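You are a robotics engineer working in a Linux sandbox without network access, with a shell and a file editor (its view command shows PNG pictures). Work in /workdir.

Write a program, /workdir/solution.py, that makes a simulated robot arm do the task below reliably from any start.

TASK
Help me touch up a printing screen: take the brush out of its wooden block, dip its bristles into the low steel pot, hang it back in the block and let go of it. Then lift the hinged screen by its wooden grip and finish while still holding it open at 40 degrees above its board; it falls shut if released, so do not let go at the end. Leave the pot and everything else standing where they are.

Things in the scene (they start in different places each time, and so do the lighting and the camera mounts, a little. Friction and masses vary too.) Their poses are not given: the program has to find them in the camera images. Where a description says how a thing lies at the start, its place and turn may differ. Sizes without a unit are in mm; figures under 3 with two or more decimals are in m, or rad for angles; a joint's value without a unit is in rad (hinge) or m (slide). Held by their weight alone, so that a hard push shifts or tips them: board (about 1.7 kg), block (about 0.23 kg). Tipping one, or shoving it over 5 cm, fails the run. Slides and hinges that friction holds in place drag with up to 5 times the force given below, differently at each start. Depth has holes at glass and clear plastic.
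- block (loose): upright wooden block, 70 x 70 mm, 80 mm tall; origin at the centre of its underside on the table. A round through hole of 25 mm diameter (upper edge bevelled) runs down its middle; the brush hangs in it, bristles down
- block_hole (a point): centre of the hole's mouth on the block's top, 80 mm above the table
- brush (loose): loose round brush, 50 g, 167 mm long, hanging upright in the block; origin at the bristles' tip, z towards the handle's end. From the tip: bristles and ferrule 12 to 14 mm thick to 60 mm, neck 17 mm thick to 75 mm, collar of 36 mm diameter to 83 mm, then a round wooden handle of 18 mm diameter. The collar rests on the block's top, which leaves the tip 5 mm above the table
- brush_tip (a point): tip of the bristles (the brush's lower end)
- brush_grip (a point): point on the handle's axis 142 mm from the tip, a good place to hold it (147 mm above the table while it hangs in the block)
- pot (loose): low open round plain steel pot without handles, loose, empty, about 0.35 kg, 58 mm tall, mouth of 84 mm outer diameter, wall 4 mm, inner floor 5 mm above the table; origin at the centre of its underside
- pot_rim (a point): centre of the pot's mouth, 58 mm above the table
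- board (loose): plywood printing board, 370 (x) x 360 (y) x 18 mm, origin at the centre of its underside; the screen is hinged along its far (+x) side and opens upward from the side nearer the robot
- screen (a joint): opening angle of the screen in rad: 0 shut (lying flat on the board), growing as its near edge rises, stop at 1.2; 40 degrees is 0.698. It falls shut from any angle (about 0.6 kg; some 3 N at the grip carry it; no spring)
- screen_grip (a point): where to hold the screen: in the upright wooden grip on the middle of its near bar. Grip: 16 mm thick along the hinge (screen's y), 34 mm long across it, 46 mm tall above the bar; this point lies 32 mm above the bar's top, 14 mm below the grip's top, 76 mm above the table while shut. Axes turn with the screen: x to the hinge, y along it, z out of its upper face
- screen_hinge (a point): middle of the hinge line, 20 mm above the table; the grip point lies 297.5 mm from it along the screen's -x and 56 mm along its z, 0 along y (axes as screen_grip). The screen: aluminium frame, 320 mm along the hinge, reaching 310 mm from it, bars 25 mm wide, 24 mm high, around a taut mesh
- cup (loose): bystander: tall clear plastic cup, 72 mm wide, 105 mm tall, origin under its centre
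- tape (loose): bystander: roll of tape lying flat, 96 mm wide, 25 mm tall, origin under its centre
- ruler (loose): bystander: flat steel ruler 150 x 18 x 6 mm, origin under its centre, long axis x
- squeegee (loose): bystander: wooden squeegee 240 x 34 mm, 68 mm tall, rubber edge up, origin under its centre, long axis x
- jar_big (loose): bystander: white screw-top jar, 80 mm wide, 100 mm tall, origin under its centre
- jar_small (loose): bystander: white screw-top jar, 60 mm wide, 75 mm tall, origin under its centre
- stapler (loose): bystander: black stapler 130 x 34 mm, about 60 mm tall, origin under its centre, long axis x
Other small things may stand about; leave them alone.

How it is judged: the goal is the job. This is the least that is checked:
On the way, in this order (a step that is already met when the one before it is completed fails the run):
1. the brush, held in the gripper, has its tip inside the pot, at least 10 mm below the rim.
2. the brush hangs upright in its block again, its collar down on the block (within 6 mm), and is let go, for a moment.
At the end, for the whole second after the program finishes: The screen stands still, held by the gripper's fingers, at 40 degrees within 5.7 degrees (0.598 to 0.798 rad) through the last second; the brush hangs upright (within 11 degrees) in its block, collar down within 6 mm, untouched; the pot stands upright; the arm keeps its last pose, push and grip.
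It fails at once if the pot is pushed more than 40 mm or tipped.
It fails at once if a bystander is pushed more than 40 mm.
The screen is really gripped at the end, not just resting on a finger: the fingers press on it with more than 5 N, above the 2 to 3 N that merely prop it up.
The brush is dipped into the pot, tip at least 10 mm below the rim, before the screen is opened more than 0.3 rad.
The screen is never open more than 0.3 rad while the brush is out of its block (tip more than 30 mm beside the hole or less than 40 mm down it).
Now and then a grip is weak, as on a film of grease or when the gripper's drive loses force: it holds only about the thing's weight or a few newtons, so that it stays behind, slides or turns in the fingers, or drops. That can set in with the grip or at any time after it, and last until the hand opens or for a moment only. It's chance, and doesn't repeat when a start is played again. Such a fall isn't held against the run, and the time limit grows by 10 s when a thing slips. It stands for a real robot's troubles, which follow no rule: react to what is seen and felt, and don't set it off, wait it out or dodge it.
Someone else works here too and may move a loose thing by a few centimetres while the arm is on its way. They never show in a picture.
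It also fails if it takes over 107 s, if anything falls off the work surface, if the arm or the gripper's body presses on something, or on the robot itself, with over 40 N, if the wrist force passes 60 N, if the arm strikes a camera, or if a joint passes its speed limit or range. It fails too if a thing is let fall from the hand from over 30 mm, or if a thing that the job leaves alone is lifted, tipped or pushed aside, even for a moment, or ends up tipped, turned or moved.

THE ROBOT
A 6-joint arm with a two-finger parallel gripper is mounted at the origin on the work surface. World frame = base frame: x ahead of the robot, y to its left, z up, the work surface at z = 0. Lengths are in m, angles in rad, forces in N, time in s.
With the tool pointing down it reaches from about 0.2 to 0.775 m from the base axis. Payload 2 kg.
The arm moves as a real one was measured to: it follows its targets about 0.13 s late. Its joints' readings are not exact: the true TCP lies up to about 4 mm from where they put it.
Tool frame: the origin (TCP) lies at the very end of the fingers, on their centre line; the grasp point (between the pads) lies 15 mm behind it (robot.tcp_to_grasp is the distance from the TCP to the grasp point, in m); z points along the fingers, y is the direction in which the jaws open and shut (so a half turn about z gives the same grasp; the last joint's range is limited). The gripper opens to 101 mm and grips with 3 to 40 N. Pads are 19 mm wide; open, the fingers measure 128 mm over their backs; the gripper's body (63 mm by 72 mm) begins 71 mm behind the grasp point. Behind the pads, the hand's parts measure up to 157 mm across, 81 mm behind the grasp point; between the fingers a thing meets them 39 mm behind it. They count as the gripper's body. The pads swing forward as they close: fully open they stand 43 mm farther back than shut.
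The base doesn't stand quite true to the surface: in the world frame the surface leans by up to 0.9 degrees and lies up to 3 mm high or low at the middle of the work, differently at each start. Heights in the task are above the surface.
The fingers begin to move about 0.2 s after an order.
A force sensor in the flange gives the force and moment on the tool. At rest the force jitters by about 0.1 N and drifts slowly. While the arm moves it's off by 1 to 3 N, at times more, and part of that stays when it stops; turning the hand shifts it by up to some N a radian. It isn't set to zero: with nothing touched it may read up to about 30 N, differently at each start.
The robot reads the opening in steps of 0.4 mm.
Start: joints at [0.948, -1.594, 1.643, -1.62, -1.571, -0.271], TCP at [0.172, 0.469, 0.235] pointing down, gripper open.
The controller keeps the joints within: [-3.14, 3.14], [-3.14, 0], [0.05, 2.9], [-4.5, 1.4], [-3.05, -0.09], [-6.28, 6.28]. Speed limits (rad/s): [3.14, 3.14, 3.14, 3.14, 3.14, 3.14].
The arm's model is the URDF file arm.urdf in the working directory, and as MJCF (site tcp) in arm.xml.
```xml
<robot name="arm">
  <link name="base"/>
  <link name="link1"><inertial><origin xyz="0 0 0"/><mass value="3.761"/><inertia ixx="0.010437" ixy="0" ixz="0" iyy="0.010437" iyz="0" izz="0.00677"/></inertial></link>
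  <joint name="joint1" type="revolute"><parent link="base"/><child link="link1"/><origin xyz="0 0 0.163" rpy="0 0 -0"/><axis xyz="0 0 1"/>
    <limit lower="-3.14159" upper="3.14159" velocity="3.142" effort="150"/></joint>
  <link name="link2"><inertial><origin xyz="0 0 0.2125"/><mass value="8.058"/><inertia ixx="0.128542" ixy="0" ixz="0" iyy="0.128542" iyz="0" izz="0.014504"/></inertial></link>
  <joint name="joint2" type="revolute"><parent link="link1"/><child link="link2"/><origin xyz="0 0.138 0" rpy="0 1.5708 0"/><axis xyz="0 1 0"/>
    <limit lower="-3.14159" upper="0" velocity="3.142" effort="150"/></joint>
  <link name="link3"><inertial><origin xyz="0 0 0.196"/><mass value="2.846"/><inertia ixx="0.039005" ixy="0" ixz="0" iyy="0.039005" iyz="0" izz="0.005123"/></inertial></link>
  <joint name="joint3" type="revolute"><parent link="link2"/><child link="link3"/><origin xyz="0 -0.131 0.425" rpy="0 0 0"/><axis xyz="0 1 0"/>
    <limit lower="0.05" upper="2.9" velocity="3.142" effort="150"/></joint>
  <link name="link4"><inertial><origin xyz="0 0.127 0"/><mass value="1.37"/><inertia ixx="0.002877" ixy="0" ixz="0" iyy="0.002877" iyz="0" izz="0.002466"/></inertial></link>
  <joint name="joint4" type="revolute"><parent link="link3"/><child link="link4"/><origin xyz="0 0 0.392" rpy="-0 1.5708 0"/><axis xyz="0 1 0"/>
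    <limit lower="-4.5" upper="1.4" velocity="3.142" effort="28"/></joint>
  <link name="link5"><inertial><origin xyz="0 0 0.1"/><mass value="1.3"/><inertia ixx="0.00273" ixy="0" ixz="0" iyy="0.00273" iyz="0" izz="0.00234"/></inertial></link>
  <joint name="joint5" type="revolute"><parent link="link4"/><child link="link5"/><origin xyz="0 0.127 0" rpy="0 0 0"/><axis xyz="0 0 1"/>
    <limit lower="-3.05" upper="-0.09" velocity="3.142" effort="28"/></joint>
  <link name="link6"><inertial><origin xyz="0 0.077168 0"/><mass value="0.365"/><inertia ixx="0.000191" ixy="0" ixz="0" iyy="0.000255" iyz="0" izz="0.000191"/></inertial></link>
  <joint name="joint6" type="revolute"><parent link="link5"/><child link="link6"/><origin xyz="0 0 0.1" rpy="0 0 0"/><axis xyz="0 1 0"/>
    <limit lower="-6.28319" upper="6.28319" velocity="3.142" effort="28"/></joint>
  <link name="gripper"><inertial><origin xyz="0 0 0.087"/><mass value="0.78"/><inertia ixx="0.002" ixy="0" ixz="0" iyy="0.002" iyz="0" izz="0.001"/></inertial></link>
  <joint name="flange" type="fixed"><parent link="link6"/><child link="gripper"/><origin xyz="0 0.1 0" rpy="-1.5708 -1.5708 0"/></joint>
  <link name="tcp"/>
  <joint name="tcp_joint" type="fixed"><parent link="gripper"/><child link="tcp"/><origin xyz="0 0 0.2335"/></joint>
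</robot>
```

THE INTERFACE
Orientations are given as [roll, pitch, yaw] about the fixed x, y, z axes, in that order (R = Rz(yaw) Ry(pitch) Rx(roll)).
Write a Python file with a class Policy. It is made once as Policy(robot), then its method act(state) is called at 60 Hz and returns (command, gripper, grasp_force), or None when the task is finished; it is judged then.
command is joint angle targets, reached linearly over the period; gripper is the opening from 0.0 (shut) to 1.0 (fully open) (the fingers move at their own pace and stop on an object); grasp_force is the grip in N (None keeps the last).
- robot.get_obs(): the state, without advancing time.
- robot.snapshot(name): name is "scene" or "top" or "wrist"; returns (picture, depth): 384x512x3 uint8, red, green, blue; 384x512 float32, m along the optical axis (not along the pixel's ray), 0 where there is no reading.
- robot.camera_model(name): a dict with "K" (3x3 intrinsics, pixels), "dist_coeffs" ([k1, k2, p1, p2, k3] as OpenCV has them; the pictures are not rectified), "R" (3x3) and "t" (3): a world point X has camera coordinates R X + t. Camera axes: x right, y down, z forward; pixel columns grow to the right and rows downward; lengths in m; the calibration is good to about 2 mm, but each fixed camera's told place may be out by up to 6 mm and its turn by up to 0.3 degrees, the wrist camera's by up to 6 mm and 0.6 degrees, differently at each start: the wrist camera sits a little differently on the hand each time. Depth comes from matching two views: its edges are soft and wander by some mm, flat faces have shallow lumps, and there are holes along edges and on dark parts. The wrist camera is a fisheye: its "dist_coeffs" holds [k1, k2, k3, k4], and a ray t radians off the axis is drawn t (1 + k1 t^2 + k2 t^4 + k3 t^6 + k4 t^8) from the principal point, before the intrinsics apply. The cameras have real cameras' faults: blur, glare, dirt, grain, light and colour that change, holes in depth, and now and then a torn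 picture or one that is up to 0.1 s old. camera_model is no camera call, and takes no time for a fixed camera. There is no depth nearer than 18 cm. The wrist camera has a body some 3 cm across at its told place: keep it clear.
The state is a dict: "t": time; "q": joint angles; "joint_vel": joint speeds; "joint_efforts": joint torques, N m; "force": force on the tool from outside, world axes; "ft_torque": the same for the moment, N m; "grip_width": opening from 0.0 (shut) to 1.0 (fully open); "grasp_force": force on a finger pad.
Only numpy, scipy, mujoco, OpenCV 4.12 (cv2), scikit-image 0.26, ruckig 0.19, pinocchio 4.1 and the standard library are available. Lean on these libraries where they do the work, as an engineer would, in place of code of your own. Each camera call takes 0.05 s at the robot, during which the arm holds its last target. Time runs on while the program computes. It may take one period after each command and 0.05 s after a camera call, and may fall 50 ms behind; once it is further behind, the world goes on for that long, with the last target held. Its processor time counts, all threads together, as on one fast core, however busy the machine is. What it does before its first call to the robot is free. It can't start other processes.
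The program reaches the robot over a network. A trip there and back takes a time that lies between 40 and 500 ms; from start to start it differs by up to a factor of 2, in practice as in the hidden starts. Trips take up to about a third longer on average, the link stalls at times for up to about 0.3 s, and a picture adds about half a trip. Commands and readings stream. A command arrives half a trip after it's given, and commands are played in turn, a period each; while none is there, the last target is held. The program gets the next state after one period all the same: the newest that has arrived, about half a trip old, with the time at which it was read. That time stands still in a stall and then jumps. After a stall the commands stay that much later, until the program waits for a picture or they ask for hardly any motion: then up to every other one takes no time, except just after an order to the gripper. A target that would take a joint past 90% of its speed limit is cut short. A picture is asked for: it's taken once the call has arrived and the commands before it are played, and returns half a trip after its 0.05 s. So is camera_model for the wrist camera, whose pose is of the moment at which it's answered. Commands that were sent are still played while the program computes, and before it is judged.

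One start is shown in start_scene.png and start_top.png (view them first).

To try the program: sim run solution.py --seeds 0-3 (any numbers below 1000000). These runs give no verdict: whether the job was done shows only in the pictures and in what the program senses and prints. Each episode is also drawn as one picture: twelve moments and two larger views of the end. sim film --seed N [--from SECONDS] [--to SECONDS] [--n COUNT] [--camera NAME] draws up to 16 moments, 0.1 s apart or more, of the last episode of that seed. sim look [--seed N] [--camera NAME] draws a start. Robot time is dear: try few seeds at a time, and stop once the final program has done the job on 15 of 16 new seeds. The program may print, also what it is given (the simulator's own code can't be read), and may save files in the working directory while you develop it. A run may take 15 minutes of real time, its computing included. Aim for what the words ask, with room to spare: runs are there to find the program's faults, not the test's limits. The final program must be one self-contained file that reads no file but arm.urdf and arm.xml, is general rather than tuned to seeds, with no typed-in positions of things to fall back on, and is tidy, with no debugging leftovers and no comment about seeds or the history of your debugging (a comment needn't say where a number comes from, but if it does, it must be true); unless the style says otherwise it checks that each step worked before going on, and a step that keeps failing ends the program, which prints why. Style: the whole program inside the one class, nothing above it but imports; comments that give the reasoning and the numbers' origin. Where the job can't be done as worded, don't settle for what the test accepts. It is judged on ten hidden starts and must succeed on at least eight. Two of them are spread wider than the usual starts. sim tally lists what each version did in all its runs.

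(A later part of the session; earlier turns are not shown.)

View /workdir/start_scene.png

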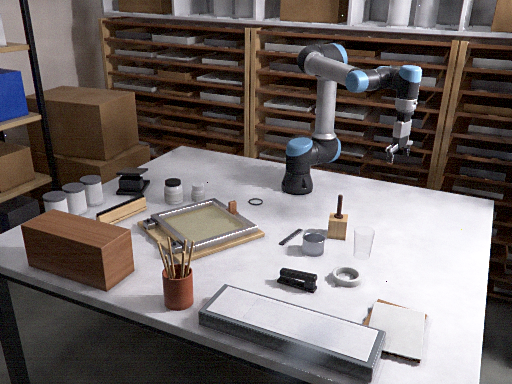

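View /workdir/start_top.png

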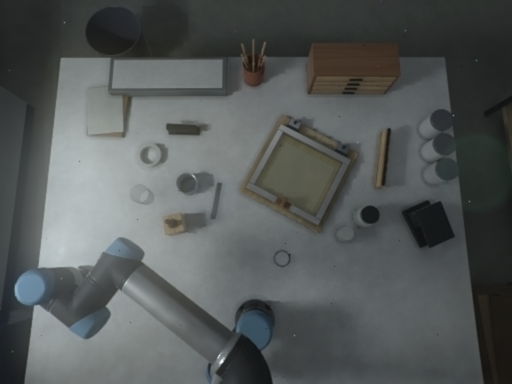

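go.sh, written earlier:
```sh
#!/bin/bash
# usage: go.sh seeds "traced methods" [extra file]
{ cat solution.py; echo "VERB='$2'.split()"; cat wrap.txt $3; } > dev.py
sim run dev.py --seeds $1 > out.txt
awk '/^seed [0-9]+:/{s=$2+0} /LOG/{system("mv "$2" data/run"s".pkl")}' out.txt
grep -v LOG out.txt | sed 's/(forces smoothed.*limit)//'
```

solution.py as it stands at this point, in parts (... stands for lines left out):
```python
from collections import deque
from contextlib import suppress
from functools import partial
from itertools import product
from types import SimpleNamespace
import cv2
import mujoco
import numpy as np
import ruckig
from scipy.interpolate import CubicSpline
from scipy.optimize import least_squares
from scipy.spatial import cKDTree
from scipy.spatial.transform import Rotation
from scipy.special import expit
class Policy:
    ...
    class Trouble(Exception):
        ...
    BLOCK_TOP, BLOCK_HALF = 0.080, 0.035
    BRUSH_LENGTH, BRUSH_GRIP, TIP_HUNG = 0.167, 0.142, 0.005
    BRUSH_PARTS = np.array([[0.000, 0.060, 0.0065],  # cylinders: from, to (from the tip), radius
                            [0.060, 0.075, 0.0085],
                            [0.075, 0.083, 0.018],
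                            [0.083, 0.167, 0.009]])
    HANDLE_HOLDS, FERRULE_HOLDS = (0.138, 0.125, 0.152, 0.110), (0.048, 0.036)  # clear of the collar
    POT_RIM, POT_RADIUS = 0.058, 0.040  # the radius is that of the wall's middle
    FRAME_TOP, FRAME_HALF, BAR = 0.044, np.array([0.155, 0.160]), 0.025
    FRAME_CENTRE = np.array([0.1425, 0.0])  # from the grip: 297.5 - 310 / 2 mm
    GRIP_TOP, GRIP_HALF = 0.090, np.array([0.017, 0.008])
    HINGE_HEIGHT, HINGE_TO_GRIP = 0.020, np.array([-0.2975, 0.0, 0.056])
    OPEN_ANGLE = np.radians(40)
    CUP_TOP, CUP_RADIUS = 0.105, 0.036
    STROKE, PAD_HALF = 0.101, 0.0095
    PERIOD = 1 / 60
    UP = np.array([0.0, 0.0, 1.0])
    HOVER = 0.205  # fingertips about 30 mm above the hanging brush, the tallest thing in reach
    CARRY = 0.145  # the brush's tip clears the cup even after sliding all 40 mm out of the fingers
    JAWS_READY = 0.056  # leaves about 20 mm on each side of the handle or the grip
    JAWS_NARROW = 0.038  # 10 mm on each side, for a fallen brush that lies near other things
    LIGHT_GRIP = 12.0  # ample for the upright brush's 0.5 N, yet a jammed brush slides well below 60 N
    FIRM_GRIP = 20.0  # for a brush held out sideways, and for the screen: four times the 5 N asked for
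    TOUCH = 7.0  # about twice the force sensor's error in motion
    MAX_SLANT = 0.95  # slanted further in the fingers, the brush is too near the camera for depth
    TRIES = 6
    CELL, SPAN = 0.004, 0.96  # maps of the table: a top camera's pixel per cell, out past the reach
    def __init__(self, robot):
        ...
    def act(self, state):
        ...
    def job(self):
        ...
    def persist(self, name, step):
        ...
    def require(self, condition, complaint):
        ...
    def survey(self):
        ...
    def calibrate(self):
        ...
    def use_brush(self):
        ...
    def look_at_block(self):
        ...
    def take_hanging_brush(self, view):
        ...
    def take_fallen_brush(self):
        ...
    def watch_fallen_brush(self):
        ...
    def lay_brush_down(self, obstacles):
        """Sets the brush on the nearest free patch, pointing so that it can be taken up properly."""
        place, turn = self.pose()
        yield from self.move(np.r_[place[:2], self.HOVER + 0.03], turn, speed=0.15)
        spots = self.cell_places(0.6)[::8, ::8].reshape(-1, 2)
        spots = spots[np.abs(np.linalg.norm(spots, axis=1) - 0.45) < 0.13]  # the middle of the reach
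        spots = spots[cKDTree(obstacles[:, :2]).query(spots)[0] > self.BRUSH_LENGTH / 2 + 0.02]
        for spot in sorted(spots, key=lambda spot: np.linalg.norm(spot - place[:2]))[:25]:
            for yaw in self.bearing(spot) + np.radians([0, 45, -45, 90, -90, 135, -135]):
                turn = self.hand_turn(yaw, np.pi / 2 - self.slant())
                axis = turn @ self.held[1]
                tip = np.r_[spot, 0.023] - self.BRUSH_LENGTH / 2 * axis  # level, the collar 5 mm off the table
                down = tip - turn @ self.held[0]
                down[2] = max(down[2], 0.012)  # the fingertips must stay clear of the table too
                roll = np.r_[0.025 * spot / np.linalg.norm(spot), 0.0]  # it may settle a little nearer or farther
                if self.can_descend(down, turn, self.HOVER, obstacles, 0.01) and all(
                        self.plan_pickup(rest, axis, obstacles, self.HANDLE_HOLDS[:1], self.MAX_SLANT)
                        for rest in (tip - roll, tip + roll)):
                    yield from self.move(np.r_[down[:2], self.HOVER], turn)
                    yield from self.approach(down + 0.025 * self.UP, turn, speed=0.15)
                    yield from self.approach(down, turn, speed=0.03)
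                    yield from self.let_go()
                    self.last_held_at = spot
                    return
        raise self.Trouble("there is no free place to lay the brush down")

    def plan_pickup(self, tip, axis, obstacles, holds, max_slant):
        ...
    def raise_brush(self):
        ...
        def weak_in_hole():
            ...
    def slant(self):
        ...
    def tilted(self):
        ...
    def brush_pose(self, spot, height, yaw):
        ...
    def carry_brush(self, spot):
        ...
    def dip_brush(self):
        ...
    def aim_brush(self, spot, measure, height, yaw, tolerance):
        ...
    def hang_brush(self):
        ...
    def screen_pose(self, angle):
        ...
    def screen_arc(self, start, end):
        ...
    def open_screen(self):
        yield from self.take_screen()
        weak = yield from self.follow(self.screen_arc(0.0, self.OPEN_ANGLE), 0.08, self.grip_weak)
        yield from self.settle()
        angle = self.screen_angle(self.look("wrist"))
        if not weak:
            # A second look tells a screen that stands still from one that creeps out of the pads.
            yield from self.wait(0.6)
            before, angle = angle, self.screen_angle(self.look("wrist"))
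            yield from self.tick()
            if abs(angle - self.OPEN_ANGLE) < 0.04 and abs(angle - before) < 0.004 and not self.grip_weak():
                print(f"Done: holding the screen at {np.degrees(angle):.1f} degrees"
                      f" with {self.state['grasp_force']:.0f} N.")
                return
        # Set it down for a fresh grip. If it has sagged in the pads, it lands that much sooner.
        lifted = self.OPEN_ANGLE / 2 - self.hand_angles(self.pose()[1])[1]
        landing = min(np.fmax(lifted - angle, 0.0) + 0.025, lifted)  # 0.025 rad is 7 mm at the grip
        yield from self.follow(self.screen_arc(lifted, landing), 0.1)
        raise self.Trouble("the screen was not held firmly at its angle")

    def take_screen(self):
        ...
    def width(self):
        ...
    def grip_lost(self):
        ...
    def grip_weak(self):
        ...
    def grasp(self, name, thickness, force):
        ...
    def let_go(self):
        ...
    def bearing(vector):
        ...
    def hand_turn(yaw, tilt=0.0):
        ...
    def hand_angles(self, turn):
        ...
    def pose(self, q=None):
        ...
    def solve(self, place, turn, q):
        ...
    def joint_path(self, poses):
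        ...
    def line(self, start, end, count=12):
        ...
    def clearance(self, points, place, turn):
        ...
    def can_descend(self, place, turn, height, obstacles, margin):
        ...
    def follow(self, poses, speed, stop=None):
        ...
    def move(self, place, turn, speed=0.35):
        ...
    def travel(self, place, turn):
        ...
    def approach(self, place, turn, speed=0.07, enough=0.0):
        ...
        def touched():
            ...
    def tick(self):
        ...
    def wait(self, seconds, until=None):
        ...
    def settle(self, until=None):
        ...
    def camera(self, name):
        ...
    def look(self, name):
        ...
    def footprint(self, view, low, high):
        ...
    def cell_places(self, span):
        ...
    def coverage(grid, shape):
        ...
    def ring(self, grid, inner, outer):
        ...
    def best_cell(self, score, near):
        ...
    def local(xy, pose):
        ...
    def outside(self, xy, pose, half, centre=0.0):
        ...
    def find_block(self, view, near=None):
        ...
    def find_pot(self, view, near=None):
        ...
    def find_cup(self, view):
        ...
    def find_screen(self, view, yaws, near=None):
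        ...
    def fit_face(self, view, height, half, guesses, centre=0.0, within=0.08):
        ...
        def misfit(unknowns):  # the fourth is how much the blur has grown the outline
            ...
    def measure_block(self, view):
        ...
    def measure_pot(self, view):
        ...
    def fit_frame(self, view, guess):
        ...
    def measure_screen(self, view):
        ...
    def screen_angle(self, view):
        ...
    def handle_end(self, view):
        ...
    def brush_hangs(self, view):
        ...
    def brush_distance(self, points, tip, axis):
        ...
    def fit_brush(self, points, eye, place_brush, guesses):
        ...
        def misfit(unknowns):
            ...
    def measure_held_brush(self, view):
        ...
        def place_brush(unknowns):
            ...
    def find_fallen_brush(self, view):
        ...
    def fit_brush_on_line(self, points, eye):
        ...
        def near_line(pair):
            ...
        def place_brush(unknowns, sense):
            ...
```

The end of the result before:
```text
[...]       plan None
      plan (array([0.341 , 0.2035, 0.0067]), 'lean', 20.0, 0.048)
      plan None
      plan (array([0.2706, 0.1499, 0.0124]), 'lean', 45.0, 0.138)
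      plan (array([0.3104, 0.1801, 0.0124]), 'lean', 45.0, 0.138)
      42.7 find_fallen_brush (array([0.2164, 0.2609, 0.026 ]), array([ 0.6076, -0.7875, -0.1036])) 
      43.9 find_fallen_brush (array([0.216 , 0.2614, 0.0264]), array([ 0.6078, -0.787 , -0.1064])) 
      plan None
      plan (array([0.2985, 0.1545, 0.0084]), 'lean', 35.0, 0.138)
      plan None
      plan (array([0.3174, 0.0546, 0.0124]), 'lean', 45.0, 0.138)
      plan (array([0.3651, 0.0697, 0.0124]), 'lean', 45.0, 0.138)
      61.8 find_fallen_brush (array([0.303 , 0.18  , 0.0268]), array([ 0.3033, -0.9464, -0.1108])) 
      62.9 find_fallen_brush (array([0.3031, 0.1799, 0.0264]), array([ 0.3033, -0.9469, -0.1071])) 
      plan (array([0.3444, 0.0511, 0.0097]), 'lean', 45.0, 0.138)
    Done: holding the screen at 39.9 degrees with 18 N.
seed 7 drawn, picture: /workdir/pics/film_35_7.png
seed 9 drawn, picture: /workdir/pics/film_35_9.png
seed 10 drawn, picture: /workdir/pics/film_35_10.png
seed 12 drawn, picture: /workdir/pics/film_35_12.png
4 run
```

```bash
cd /workdir; sed -i 's/np.r_\[0.025 \* spot/np.r_[0.05 * spot/; s/# it may settle a little nearer or farther/# it may roll nearer or farther/' solution.py
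cat > inj2.txt <<'E'
def inject(s,out):
    k=int(s.L[0]['dep'].sum())%4 if s.L else 0
    if s.inj==0 and s.holding=='screen' and s.pose()[0][2]>[.12,.16,.235,.235][k]:
        s.inj=1;print('FAULT',k,s.state['t'])
    if s.inj==1 and s.holding!='screen': s.inj=99
    if 0<s.inj<14:
        if k%2: s.inj+=1; return out[0],.26,out[2]
        return out[0],out[1],3.
    return out
Policy.inject=inject
E
./go.sh 7,8,9,10 "screen_angle" inj2.txt | cut -c1-220; cat solution.py | sed -n 1,420p
```

```text
seed 7: ran (57.98 s, 2.54 s of it while the program computed)
  peaks : {'wrist_N': 6.02, 'joint_speed': 0.51}
  printed:
    FAULT 3 43.05
      43.6 screen_angle -0.0005 
    44.2 s, opening the screen: the screen slipped out of the fingers.
      55.1 screen_angle 0.6944 
      56.1 screen_angle 0.6942 
    Done: holding the screen at 39.8 degrees with 19 N.
seed 8: ran (65.33 s, 2.4 s of it while the program computed)
  peaks : {'wrist_N': 5.41, 'joint_speed': 0.51}; upsets: ['board was moved 16 mm at 38.5 s']
  printed:
    FAULT 2 46.0583
      46.6 screen_angle 0.6942 
      47.8 screen_angle 0.6942 
    50.6 s, opening the screen: the screen was not held firmly at its angle.
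      62.0 screen_angle 0.6954 
      63.1 screen_angle 0.6958 
    Done: holding the screen at 39.9 degrees with 18 N.
seed 9: ran (55.58 s, 2.68 s of it while the program computed)
  peaks : {'wrist_N': 5.29, 'joint_speed': 0.51}; upsets: ['board was moved 22 mm at 35.4 s']
  printed:
    FAULT 1 41.2583
      42.0 screen_angle -0.0008 
    42.4 s, opening the screen: the screen slipped out of the fingers.
      52.9 screen_angle 0.6931 
      53.8 screen_angle 0.6939 
    Done: holding the screen at 39.8 degrees with 18 N.
seed 10: ran (54.63 s, 2.29 s of it while the program computed)
  peaks : {'wrist_N': 5.44, 'joint_speed': 0.51}
  printed:
    FAULT 0 39.65
      40.2 screen_angle 0.2509 
    41.5 s, opening the screen: the screen was not held firmly at its angle.
      51.9 screen_angle 0.6946 
      52.8 screen_angle 0.6948 
    Done: holding the screen at 39.8 degrees with 18 N.
seed 7 drawn, picture: /workdir/pics/film_39_7.png
seed 8 drawn, picture: /workdir/pics/film_39_8.png
seed 9 drawn, picture: /workdir/pics/film_39_9.png
seed 10 drawn, picture: /workdir/pics/film_39_10.png
4 run
from collections import deque
from contextlib import suppress
from functools import partial
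from itertools import product
from types import SimpleNamespace

import cv2
import mujoco
import numpy as np
import ruckig
from scipy.interpolate import CubicSpline
from scipy.optimize import least_squares
from scipy.spatial import cKDTree
from scipy.spatial.transform import Rotation
from scipy.special import expit


class Policy:
    """Dips the brush, hangs it back, then lifts the screen and holds it at 40 degrees.

    The job is a generator that yields once per control period. Things are found by their shape in
    depth, since the colour pictures can be nearly black: roughly by the top camera, then finely by
    the wrist camera just before every contact, as someone may have moved them. All poses are in the
    table's frame (the base frame levelled onto the surface), in m, rad, N and s.
    """

    class Trouble(Exception):
        """A step's check failed; the message says how."""

    # Sizes from the task's description.
    BLOCK_TOP, BLOCK_HALF = 0.080, 0.035
    BRUSH_LENGTH, BRUSH_GRIP, TIP_HUNG = 0.167, 0.142, 0.005
    BRUSH_PARTS = np.array([[0.000, 0.060, 0.0065],  # cylinders: from, to (from the tip), radius
                            [0.060, 0.075, 0.0085],
                            [0.075, 0.083, 0.018],
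                            [0.083, 0.167, 0.009]])
    HANDLE_HOLDS, FERRULE_HOLDS = (0.138, 0.125, 0.152, 0.110), (0.048, 0.036)  # clear of the collar
    POT_RIM, POT_RADIUS = 0.058, 0.040  # the radius is that of the wall's middle
    FRAME_TOP, FRAME_HALF, BAR = 0.044, np.array([0.155, 0.160]), 0.025
    FRAME_CENTRE = np.array([0.1425, 0.0])  # from the grip: 297.5 - 310 / 2 mm
    GRIP_TOP, GRIP_HALF = 0.090, np.array([0.017, 0.008])
    HINGE_HEIGHT, HINGE_TO_GRIP = 0.020, np.array([-0.2975, 0.0, 0.056])
    OPEN_ANGLE = np.radians(40)
    CUP_TOP, CUP_RADIUS = 0.105, 0.036
    STROKE, PAD_HALF = 0.101, 0.0095
    PERIOD = 1 / 60

    UP = np.array([0.0, 0.0, 1.0])
    HOVER = 0.205  # fingertips about 30 mm above the hanging brush, the tallest thing in reach
    CARRY = 0.145  # the brush's tip clears the cup even after sliding all 40 mm out of the fingers
    JAWS_READY = 0.056  # leaves about 20 mm on each side of the handle or the grip
    JAWS_NARROW = 0.038  # 10 mm on each side, for a fallen brush that lies near other things
    LIGHT_GRIP = 12.0  # ample for the upright brush's 0.5 N, yet a jammed brush slides well below 60 N
    FIRM_GRIP = 20.0  # for a brush held out sideways, and for the screen: four times the 5 N asked for
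    TOUCH = 7.0  # about twice the force sensor's error in motion
    MAX_SLANT = 0.95  # slanted further in the fingers, the brush is too near the camera for depth
    TRIES = 6
    CELL, SPAN = 0.004, 0.96  # maps of the table: a top camera's pixel per cell, out past the reach

    def __init__(self, robot):
        self.robot = robot
        self.model = mujoco.MjModel.from_xml_path("arm.xml")
        self.data = mujoco.MjData(self.model)
        self.pads = np.array([0.0, 0.0, -robot.tcp_to_grasp])
        self.table_turn, self.table_origin = np.eye(3), np.zeros(3)
        self.cameras = {}
        self.state = self.q = None
        self.forces = deque(maxlen=4)
        self.jaws, self.grip_force = self.STROKE, self.LIGHT_GRIP
        self.holding = None  # name of what should be between the fingers
        self.block = self.pot = None  # x, y
        self.screen = None  # x, y of the shut screen's grip, and its yaw
        self.held = None  # the brush's tip and axis in the tool frame
        self.last_held_at = None  # x, y: where to look for a brush that was lost
        self.push = np.zeros(3)  # the force last felt on a careful move
        self.nudge = np.zeros(2)  # correction to the hole's place, learnt from touching it
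        self.dipped = False
        self.scenery = self.cup = None  # points on the other things, for picking up a fallen brush
        self.steps = self.job()

    def act(self, state):
        self.state = state
        self.forces.append(state["force"])
        if self.q is None:
            self.q = np.array(state["q"])
        try:
            next(self.steps)
        except StopIteration:
            return None
        except self.Trouble as trouble:
            print(f"Giving up: {trouble}.")
            return None
        return self.q, self.jaws / self.STROKE, self.grip_force

    # ------------------------------------------------------------------ the job

    def job(self):
        yield from self.persist("finding the things", self.survey)
        yield from self.persist("calibrating the wrist camera", self.calibrate)
        yield from self.persist("dipping the brush", self.use_brush)
        yield from self.persist("opening the screen", self.open_screen)

    def persist(self, name, step):
        """Runs a step until it passes its checks. Each step copes with what a failed try left."""
        for _ in range(self.TRIES):
            try:
                return (yield from step())
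            except self.Trouble as trouble:
                print(f"{self.state['t']:.1f} s, {name}: {trouble}.")
                yield from self.settle()
        raise self.Trouble(f"{name} failed {self.TRIES} times")

    def require(self, condition, complaint):
        if not condition:
            raise self.Trouble(complaint)

    def survey(self):
        """Finds the table and the three places from above, before the arm hides any of them."""
        yield
        view = self.look("top")
        self.screen = self.find_screen(view, np.radians(np.arange(-80, 81, 4)))
        self.block = self.last_held_at = self.find_block(view)
        self.pot = self.find_pot(view)
        self.cup = self.find_cup(view)

    def calibrate(self):
        """Corrects the wrist camera's told place, whose 6 mm error would use up the hole's play.

        An error d in the tool frame makes a still thing appear at its true place - R d, so views of
        the block with the hand turned and tilted give d by linear least squares.
        """
        self.jaws = self.JAWS_READY
        bearing = self.bearing(self.block)
        rows, seen, points = [], [], []
        for yaw, tilt in ((1.1, 0.6), (1.1, 0.0), (-1.1, 0.0), (0.0, 0.0)):
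            turn = self.hand_turn(bearing + yaw, tilt)
            yield from self.move(np.r_[self.block, self.HOVER + 0.01], turn)
            view = self.look("wrist")
            self.measure_block(view)
            points.append(view.things)
            rows.append(np.c_[np.eye(3), -view.turn])
            seen.append(np.r_[self.block, self.table_origin[2]])
        rows, seen = np.vstack(rows), np.hstack(seen)
        solution = np.linalg.lstsq(rows, seen, rcond=None)[0]
        self.require(np.abs(rows @ solution - seen).max() < 0.002, "the block moved between the views")
        self.cameras["wrist"].place += solution[3:]
        points = np.vstack(points)[::3]
        self.scenery = points[cKDTree([self.block, self.pot]).query(points[:, :2])[0] > 0.06]

    def use_brush(self):
        """Carries on from wherever the brush is until it has been dipped and hangs in its block."""
        if not self.holding:
            yield from self.let_go()
            view = yield from self.look_at_block()
            if not self.brush_hangs(view):
                yield from self.take_fallen_brush()
            elif self.dipped:
                return
            else:
                yield from self.take_hanging_brush(view)
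        shift = yield from self.raise_brush()
        # A brush that slides or is weakly held goes straight back, to be gripped afresh.
        if not self.dipped and not self.grip_weak() and (shift < 0.008 or self.tilted()):
            yield from self.dip_brush()
        yield from self.hang_brush()
        view = yield from self.look_at_block()
        self.require(self.brush_hangs(view), "the brush does not hang in its block")
        self.require(self.dipped, "the grip was too weak to carry the brush to the pot")

    def look_at_block(self):
        """Hovers over the block, following it if it was moved, and returns the last view."""
        for _ in range(self.TRIES):
            yield from self.travel(np.r_[self.block, self.HOVER], self.hand_turn(self.bearing(self.block)))
            view = self.look("wrist")
            if self.measure_block(view) < 0.01:
                return view
        raise self.Trouble("the block does not stay in one place")

    def take_hanging_brush(self, view):
        # The handle stands up to 4 mm off the block's centre: a 17 mm neck in a 25 mm hole.
        tip = np.r_[self.handle_end(view)[:2], self.TIP_HUNG]
        turn = self.pose()[1]
        place = tip + self.BRUSH_GRIP * self.UP - turn @ self.pads
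        # Look again before the open fingers, some 10 mm behind the TCP, pass the handle's end.
        for height in (self.TIP_HUNG + self.BRUSH_LENGTH + 0.003, place[2]):
            yield from self.approach(np.r_[place[:2], height], turn)
            self.require(self.measure_block(self.look("wrist")) < 0.004, "the block was moved under the hand")
        yield from self.grasp("brush", 2 * self.BRUSH_PARTS[-1, 2], self.LIGHT_GRIP)
        self.held = turn.T @ (tip - place), turn.T @ self.UP

    def take_fallen_brush(self):
        """Picks up a dropped brush. One that lies awkwardly is first laid flat in a free place."""
        for _ in range(self.TRIES):
            tip, axis, obstacles = yield from self.watch_fallen_brush()
            direct = self.plan_pickup(tip, axis, obstacles, self.HANDLE_HOLDS, self.MAX_SLANT)
            plan = direct or self.plan_pickup(tip, axis, obstacles, self.HANDLE_HOLDS + self.FERRULE_HOLDS, 2.0)
            self.require(plan, "the fallen brush cannot be reached without touching something else")
            place, turn, along = plan
            self.jaws = self.JAWS_NARROW
            yield from self.move(np.r_[place[:2], self.HOVER], turn)
            yield from self.approach(place + 0.025 * self.UP, turn, speed=0.15)
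            yield from self.approach(place, turn, speed=0.025)
            radius = self.BRUSH_PARTS[np.searchsorted(self.BRUSH_PARTS[:, 1], along), 2]
            yield from self.grasp("brush", 2 * radius, self.FIRM_GRIP)
            self.held = turn.T @ (tip - place), turn.T @ axis
            if direct:
                return
            yield from self.lay_brush_down(obstacles)
        raise self.Trouble("the brush keeps lying awkwardly")

    def watch_fallen_brush(self):
        """Looks down on the brush until it has stopped rolling; returns its pose and the obstacles."""
        last = None
        for _ in range(self.TRIES):
            turn = self.hand_turn(self.bearing(self.last_held_at))
            camera = (turn @ self.cameras["wrist"].place)[:2]
            yield from self.travel(np.r_[self.last_held_at - camera / 2, self.HOVER], turn)
            view = self.look("wrist")
            tip, axis = self.find_fallen_brush(view)
            ends = np.array([tip, tip + self.BRUSH_LENGTH * axis])
            if last is not None and np.abs(ends - last).max() < 0.004:
                others = view.things[self.brush_distance(view.things, tip, axis) > 0.008]
                return tip, axis, np.vstack([others, self.cup])
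            self.last_held_at, last = ends.mean(axis=0)[:2], ends
        raise self.Trouble("the fallen brush does not lie still")

    def lay_brush_down(self, obstacles):
        """Sets the brush on the nearest free patch, pointing so that it can be taken up properly."""
        place, turn = self.pose()
        yield from self.move(np.r_[place[:2], self.HOVER + 0.03], turn, speed=0.15)
        spots = self.cell_places(0.6)[::8, ::8].reshape(-1, 2)
        spots = spots[np.abs(np.linalg.norm(spots, axis=1) - 0.45) < 0.13]  # the middle of the reach
        spots = spots[cKDTree(obstacles[:, :2]).query(spots)[0] > self.BRUSH_LENGTH / 2 + 0.02]
        for spot in sorted(spots, key=lambda spot: np.linalg.norm(spot - place[:2]))[:25]:
            for yaw in self.bearing(spot) + np.radians([0, 45, -45, 90, -90, 135, -135]):
                turn = self.hand_turn(yaw, np.pi / 2 - self.slant())
                axis = turn @ self.held[1]
                tip = np.r_[spot, 0.023] - self.BRUSH_LENGTH / 2 * axis  # level, the collar 5 mm off the table
                down = tip - turn @ self.held[0]
                down[2] = max(down[2], 0.012)  # the fingertips must stay clear of the table too
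                roll = np.r_[0.05 * spot / np.linalg.norm(spot), 0.0]  # it may roll nearer or farther
                if self.can_descend(down, turn, self.HOVER, obstacles, 0.01) and all(
                        self.plan_pickup(rest, axis, obstacles, self.HANDLE_HOLDS[:1], self.MAX_SLANT)
                        for rest in (tip - roll, tip + roll)):
                    yield from self.move(np.r_[down[:2], self.HOVER], turn)
                    yield from self.approach(down + 0.025 * self.UP, turn, speed=0.15)
                    yield from self.approach(down, turn, speed=0.03)
                    yield from self.let_go()
                    self.last_held_at = spot
                    return
        raise self.Trouble("there is no free place to lay the brush down")

    def plan_pickup(self, tip, axis, obstacles, holds, max_slant):
        """A reachable, free grasp (place, turn, hold) with the bristles on the camera's side, or None.

        The hand leans towards the handle's end. At 45 degrees it shares a lying brush's quarter
        turn evenly between picking it up and hanging it; less lean is taken only if need be.
        """
        from_upright = np.arccos(axis[2])
        leans = [lean for lean in np.minimum(np.radians([45, 35, 20, 0]), from_upright) if from_upright - lean < max_slant]
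        for depth, lean, along in product((-self.pads[2], 0.005), leans, holds):
            turn = self.hand_turn(self.bearing(-axis), lean)
            point = tip + along * axis
            lowest = 0.003 + self.PAD_HALF * np.sin(lean)  # the pads' corners 3 mm off the table
            place = point + min(depth, (point[2] - lowest) / np.cos(lean)) * turn[:, 2]
            if self.can_descend(place, turn, self.HOVER, obstacles, 0.003):
                return place, turn, along
        return None

    def raise_brush(self):
        """Lifts the brush to carrying height; returns how far it has shifted in the fingers."""
        place, turn = self.pose()
        tip, axis = self.held[0], turn @ self.held[1]
        rise = self.CARRY + np.linalg.norm(tip - self.pads) - (place + turn @ self.pads)[2]
        way = axis / axis[2] if axis[2] > 0.95 else self.UP  # a steep brush may be in the hole
        start = place + turn @ tip

        def weak_in_hole():
            return (self.grip_weak() and np.linalg.norm(start[:2] - self.block) < 0.012
                    and (self.pose()[0] + turn @ tip)[2] < self.BLOCK_TOP)

        if (yield from self.follow(self.line((place, turn), (place + max(rise, 0.0) * way, turn)), 0.15, weak_in_hole)):
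            yield from self.settle()
            with suppress(self.Trouble):  # a brush too low to be measured is already back on its block
                self.measure_held_brush(self.look("wrist"))
                hand = self.pose()[0]
                gap = (hand + turn @ self.held[0])[2] - start[2]
                yield from self.approach(hand - max(gap - 0.004, 0.0) * way, turn, speed=0.05)
            yield from self.let_go()
            raise self.Trouble("the grip on the brush went weak")
        yield from self.settle()
        return self.measure_held_brush(self.look("wrist"))

    def slant(self):
        """The angle between the held brush and the fingers."""
        return np.arctan2(-self.held[1][0], -self.held[1][2])

    def tilted(self):
        """Whether the hand has to lean markedly to hold the brush upright."""
        return self.slant() > 0.3

    def brush_pose(self, spot, height, yaw):
        """The hand's pose that holds the brush upright with its tip at a height above a spot."""
        turn = self.hand_turn(yaw, -self.slant())
        return np.r_[spot, height] - turn @ self.held[0], turn

    def carry_brush(self, spot):
        """Brings the brush over a spot; returns a yaw at which the hand is free to go down there."""
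        yaw = self.bearing(spot)
        if self.tilted():  # an upright hand stays above everything; a tilted one needs a free side
            obstacles = np.vstack([self.scenery[self.scenery[:, 2] > 0.03], self.cup])
            yaws = self.hand_angles(self.pose()[1])[0] + np.radians(sorted(range(-160, 181, 20), key=abs))
            yaw = next((yaw for yaw in yaws if self.can_descend(
                *self.brush_pose(spot, self.TIP_HUNG, yaw), self.pose()[0][2], obstacles, 0.012)), None)
            self.require(yaw is not None, "there is no room for the hand to lower the brush")
        yield from self.move(*self.brush_pose(spot, self.CARRY, yaw))
        self.grip_force = self.LIGHT_GRIP
        return yaw

    def dip_brush(self):
        yaw = yield from self.carry_brush(self.pot)
        yield from self.aim_brush(lambda: self.pot, self.measure_pot, self.POT_RIM + 0.04, yaw, 0.012)
        # 25 mm below the rim is well past the 10 mm asked for, and 28 mm off the pot's floor.
        yield from self.approach(*self.brush_pose(self.pot, self.POT_RIM - 0.025, yaw), speed=0.05)
        if not self.tilted():  # a tilted hand's camera is too near the pot down here
            self.measure_pot(self.look("wrist"))
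        place, turn = self.pose()
        yield from self.raise_brush()
        tip = place + turn @ self.held[0]
        self.dipped = np.linalg.norm(tip[:2] - self.pot) < 0.028 and tip[2] < self.POT_RIM - 0.015
        self.require(self.dipped, "the bristles were not well inside the pot")

    def aim_brush(self, spot, measure, height, yaw, tolerance):
        """Hovers the tip over a thing, once one picture shows both where they were thought to be."""
        for _ in range(self.TRIES):
            yield from self.approach(*self.brush_pose(spot(), height, yaw), speed=0.12)
            view = self.look("wrist")
            if max(measure(view), self.measure_held_brush(view)) < tolerance:
                yield from self.follow(self.line(self.pose(), self.brush_pose(spot(), height, yaw)), 0.07)
                return
        raise self.Trouble("the brush cannot be lined up")

    def hang_brush(self):
        yaw = yield from self.carry_brush(self.block)
        yield from self.aim_brush(lambda: self.block + self.nudge, self.measure_block, self.BLOCK_TOP + 0.025, yaw, 0.006)
        hole = self.block + self.nudge
        try:
            # A touch is felt some 0.4 s late, so the tip enters slowly and only 10 mm at first.
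            yield from self.approach(*self.brush_pose(hole, self.BLOCK_TOP - 0.01, yaw), speed=0.035)
            yield from self.approach(*self.brush_pose(hole, self.TIP_HUNG + 0.003, yaw), speed=0.05, enough=0.012)
        except self.Trouble:
            sideways = np.linalg.norm(self.push[:2])
            if sideways > 3.0:  # more than the sensor's error: the hole's wall pushes towards its centre
                self.nudge = self.nudge + 0.003 * self.push[:2] / sideways
            raise
        yield from self.let_go()

    def screen_pose(self, angle):
        """The hand's pose on the grip at an opening angle.

        The hand turns with the screen, so the grip need not twist in the pads. It starts leaning
        back by half the swing, which keeps the wrist within reach when the screen is up.
        """
        shut = Rotation.from_euler("z", self.screen[2]).as_matrix()
        swing = Rotation.from_rotvec(angle * shut[:, 1]).as_matrix()
        hinge = np.r_[self.screen[:2], self.HINGE_HEIGHT] - self.HINGE_TO_GRIP[0] * shut[:, 0]
        turn = swing @ self.hand_turn(self.screen[2], self.OPEN_ANGLE / 2)
        return hinge + swing @ shut @ self.HINGE_TO_GRIP - turn @ self.pads, turn

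    def screen_arc(self, start, end):
        return [self.screen_pose(angle) for angle in np.linspace(start, end, 15)[1:]]

    def open_screen(self):
        yield from self.take_screen()
        weak = yield from self.follow(self.screen_arc(0.0, self.OPEN_ANGLE), 0.08, self.grip_weak)
        yield from self.settle()
        angle = self.screen_angle(self.look("wrist"))
        if not weak:
            # A second look tells a screen that stands still from one that creeps out of the pads.
            yield from self.wait(0.6)
            before, angle = angle, self.screen_angle(self.look("wrist"))
            yield from self.tick()
            if abs(angle - self.OPEN_ANGLE) < 0.04 and abs(angle - before) < 0.004 and not self.grip_weak():
                print(f"Done: holding the screen at {np.degrees(angle):.1f} degrees"
                      f" with {self.state['grasp_force']:.0f} N.")
                return
        # Set it down for a fresh grip. If it has sagged in the pads, it lands that much sooner.
        lifted = self.OPEN_ANGLE / 2 - self.hand_angles(self.pose()[1])[1]
        landing = min(np.fmax(lifted - angle, 0.0) + 0.025, lifted)  # 0.025 rad is 7 mm at the grip
        yield from self.follow(self.screen_arc(lifted, landing), 0.1)
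        raise self.Trouble("the screen was not held firmly at its angle")

    def take_screen(self):
        yield from self.let_go()
        place, turn = self.screen_pose(0.0)
        yield from self.travel(np.r_[place[:2], self.HOVER], turn)
        self.measure_screen(self.look("wrist"))
        for _ in range(self.TRIES):
            place, turn = self.screen_pose(0.0)
            yield from self.approach(place + 0.036 * self.UP, turn, speed=0.15)  # just above the grip's top
            if self.measure_screen(self.look("wrist")) < 0.005:
                break
        else:
            raise self.Trouble("the board does not stay in one place")
        yield from self.approach(*self.screen_pose(0.0))
        frame = self.fit_frame(self.look("wrist"), self.screen)  # the grip is now too near for depth
        self.require(np.linalg.norm(frame[:2] - self.screen[:2]) < 0.005, "the board was moved under the hand")
        yield from self.grasp("screen", 2 * self.GRIP_HALF[1], self.FIRM_GRIP)

    # ------------------------------------------------------------------ the gripper

    def width(self):
        return self.state["grip_width"] * self.STROKE

    def grip_lost(self):
        return self.width() < 0.008  # half of the thinnest thing held

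    def grip_weak(self):
        return self.state["grasp_force"] < self.grip_force / 2
```

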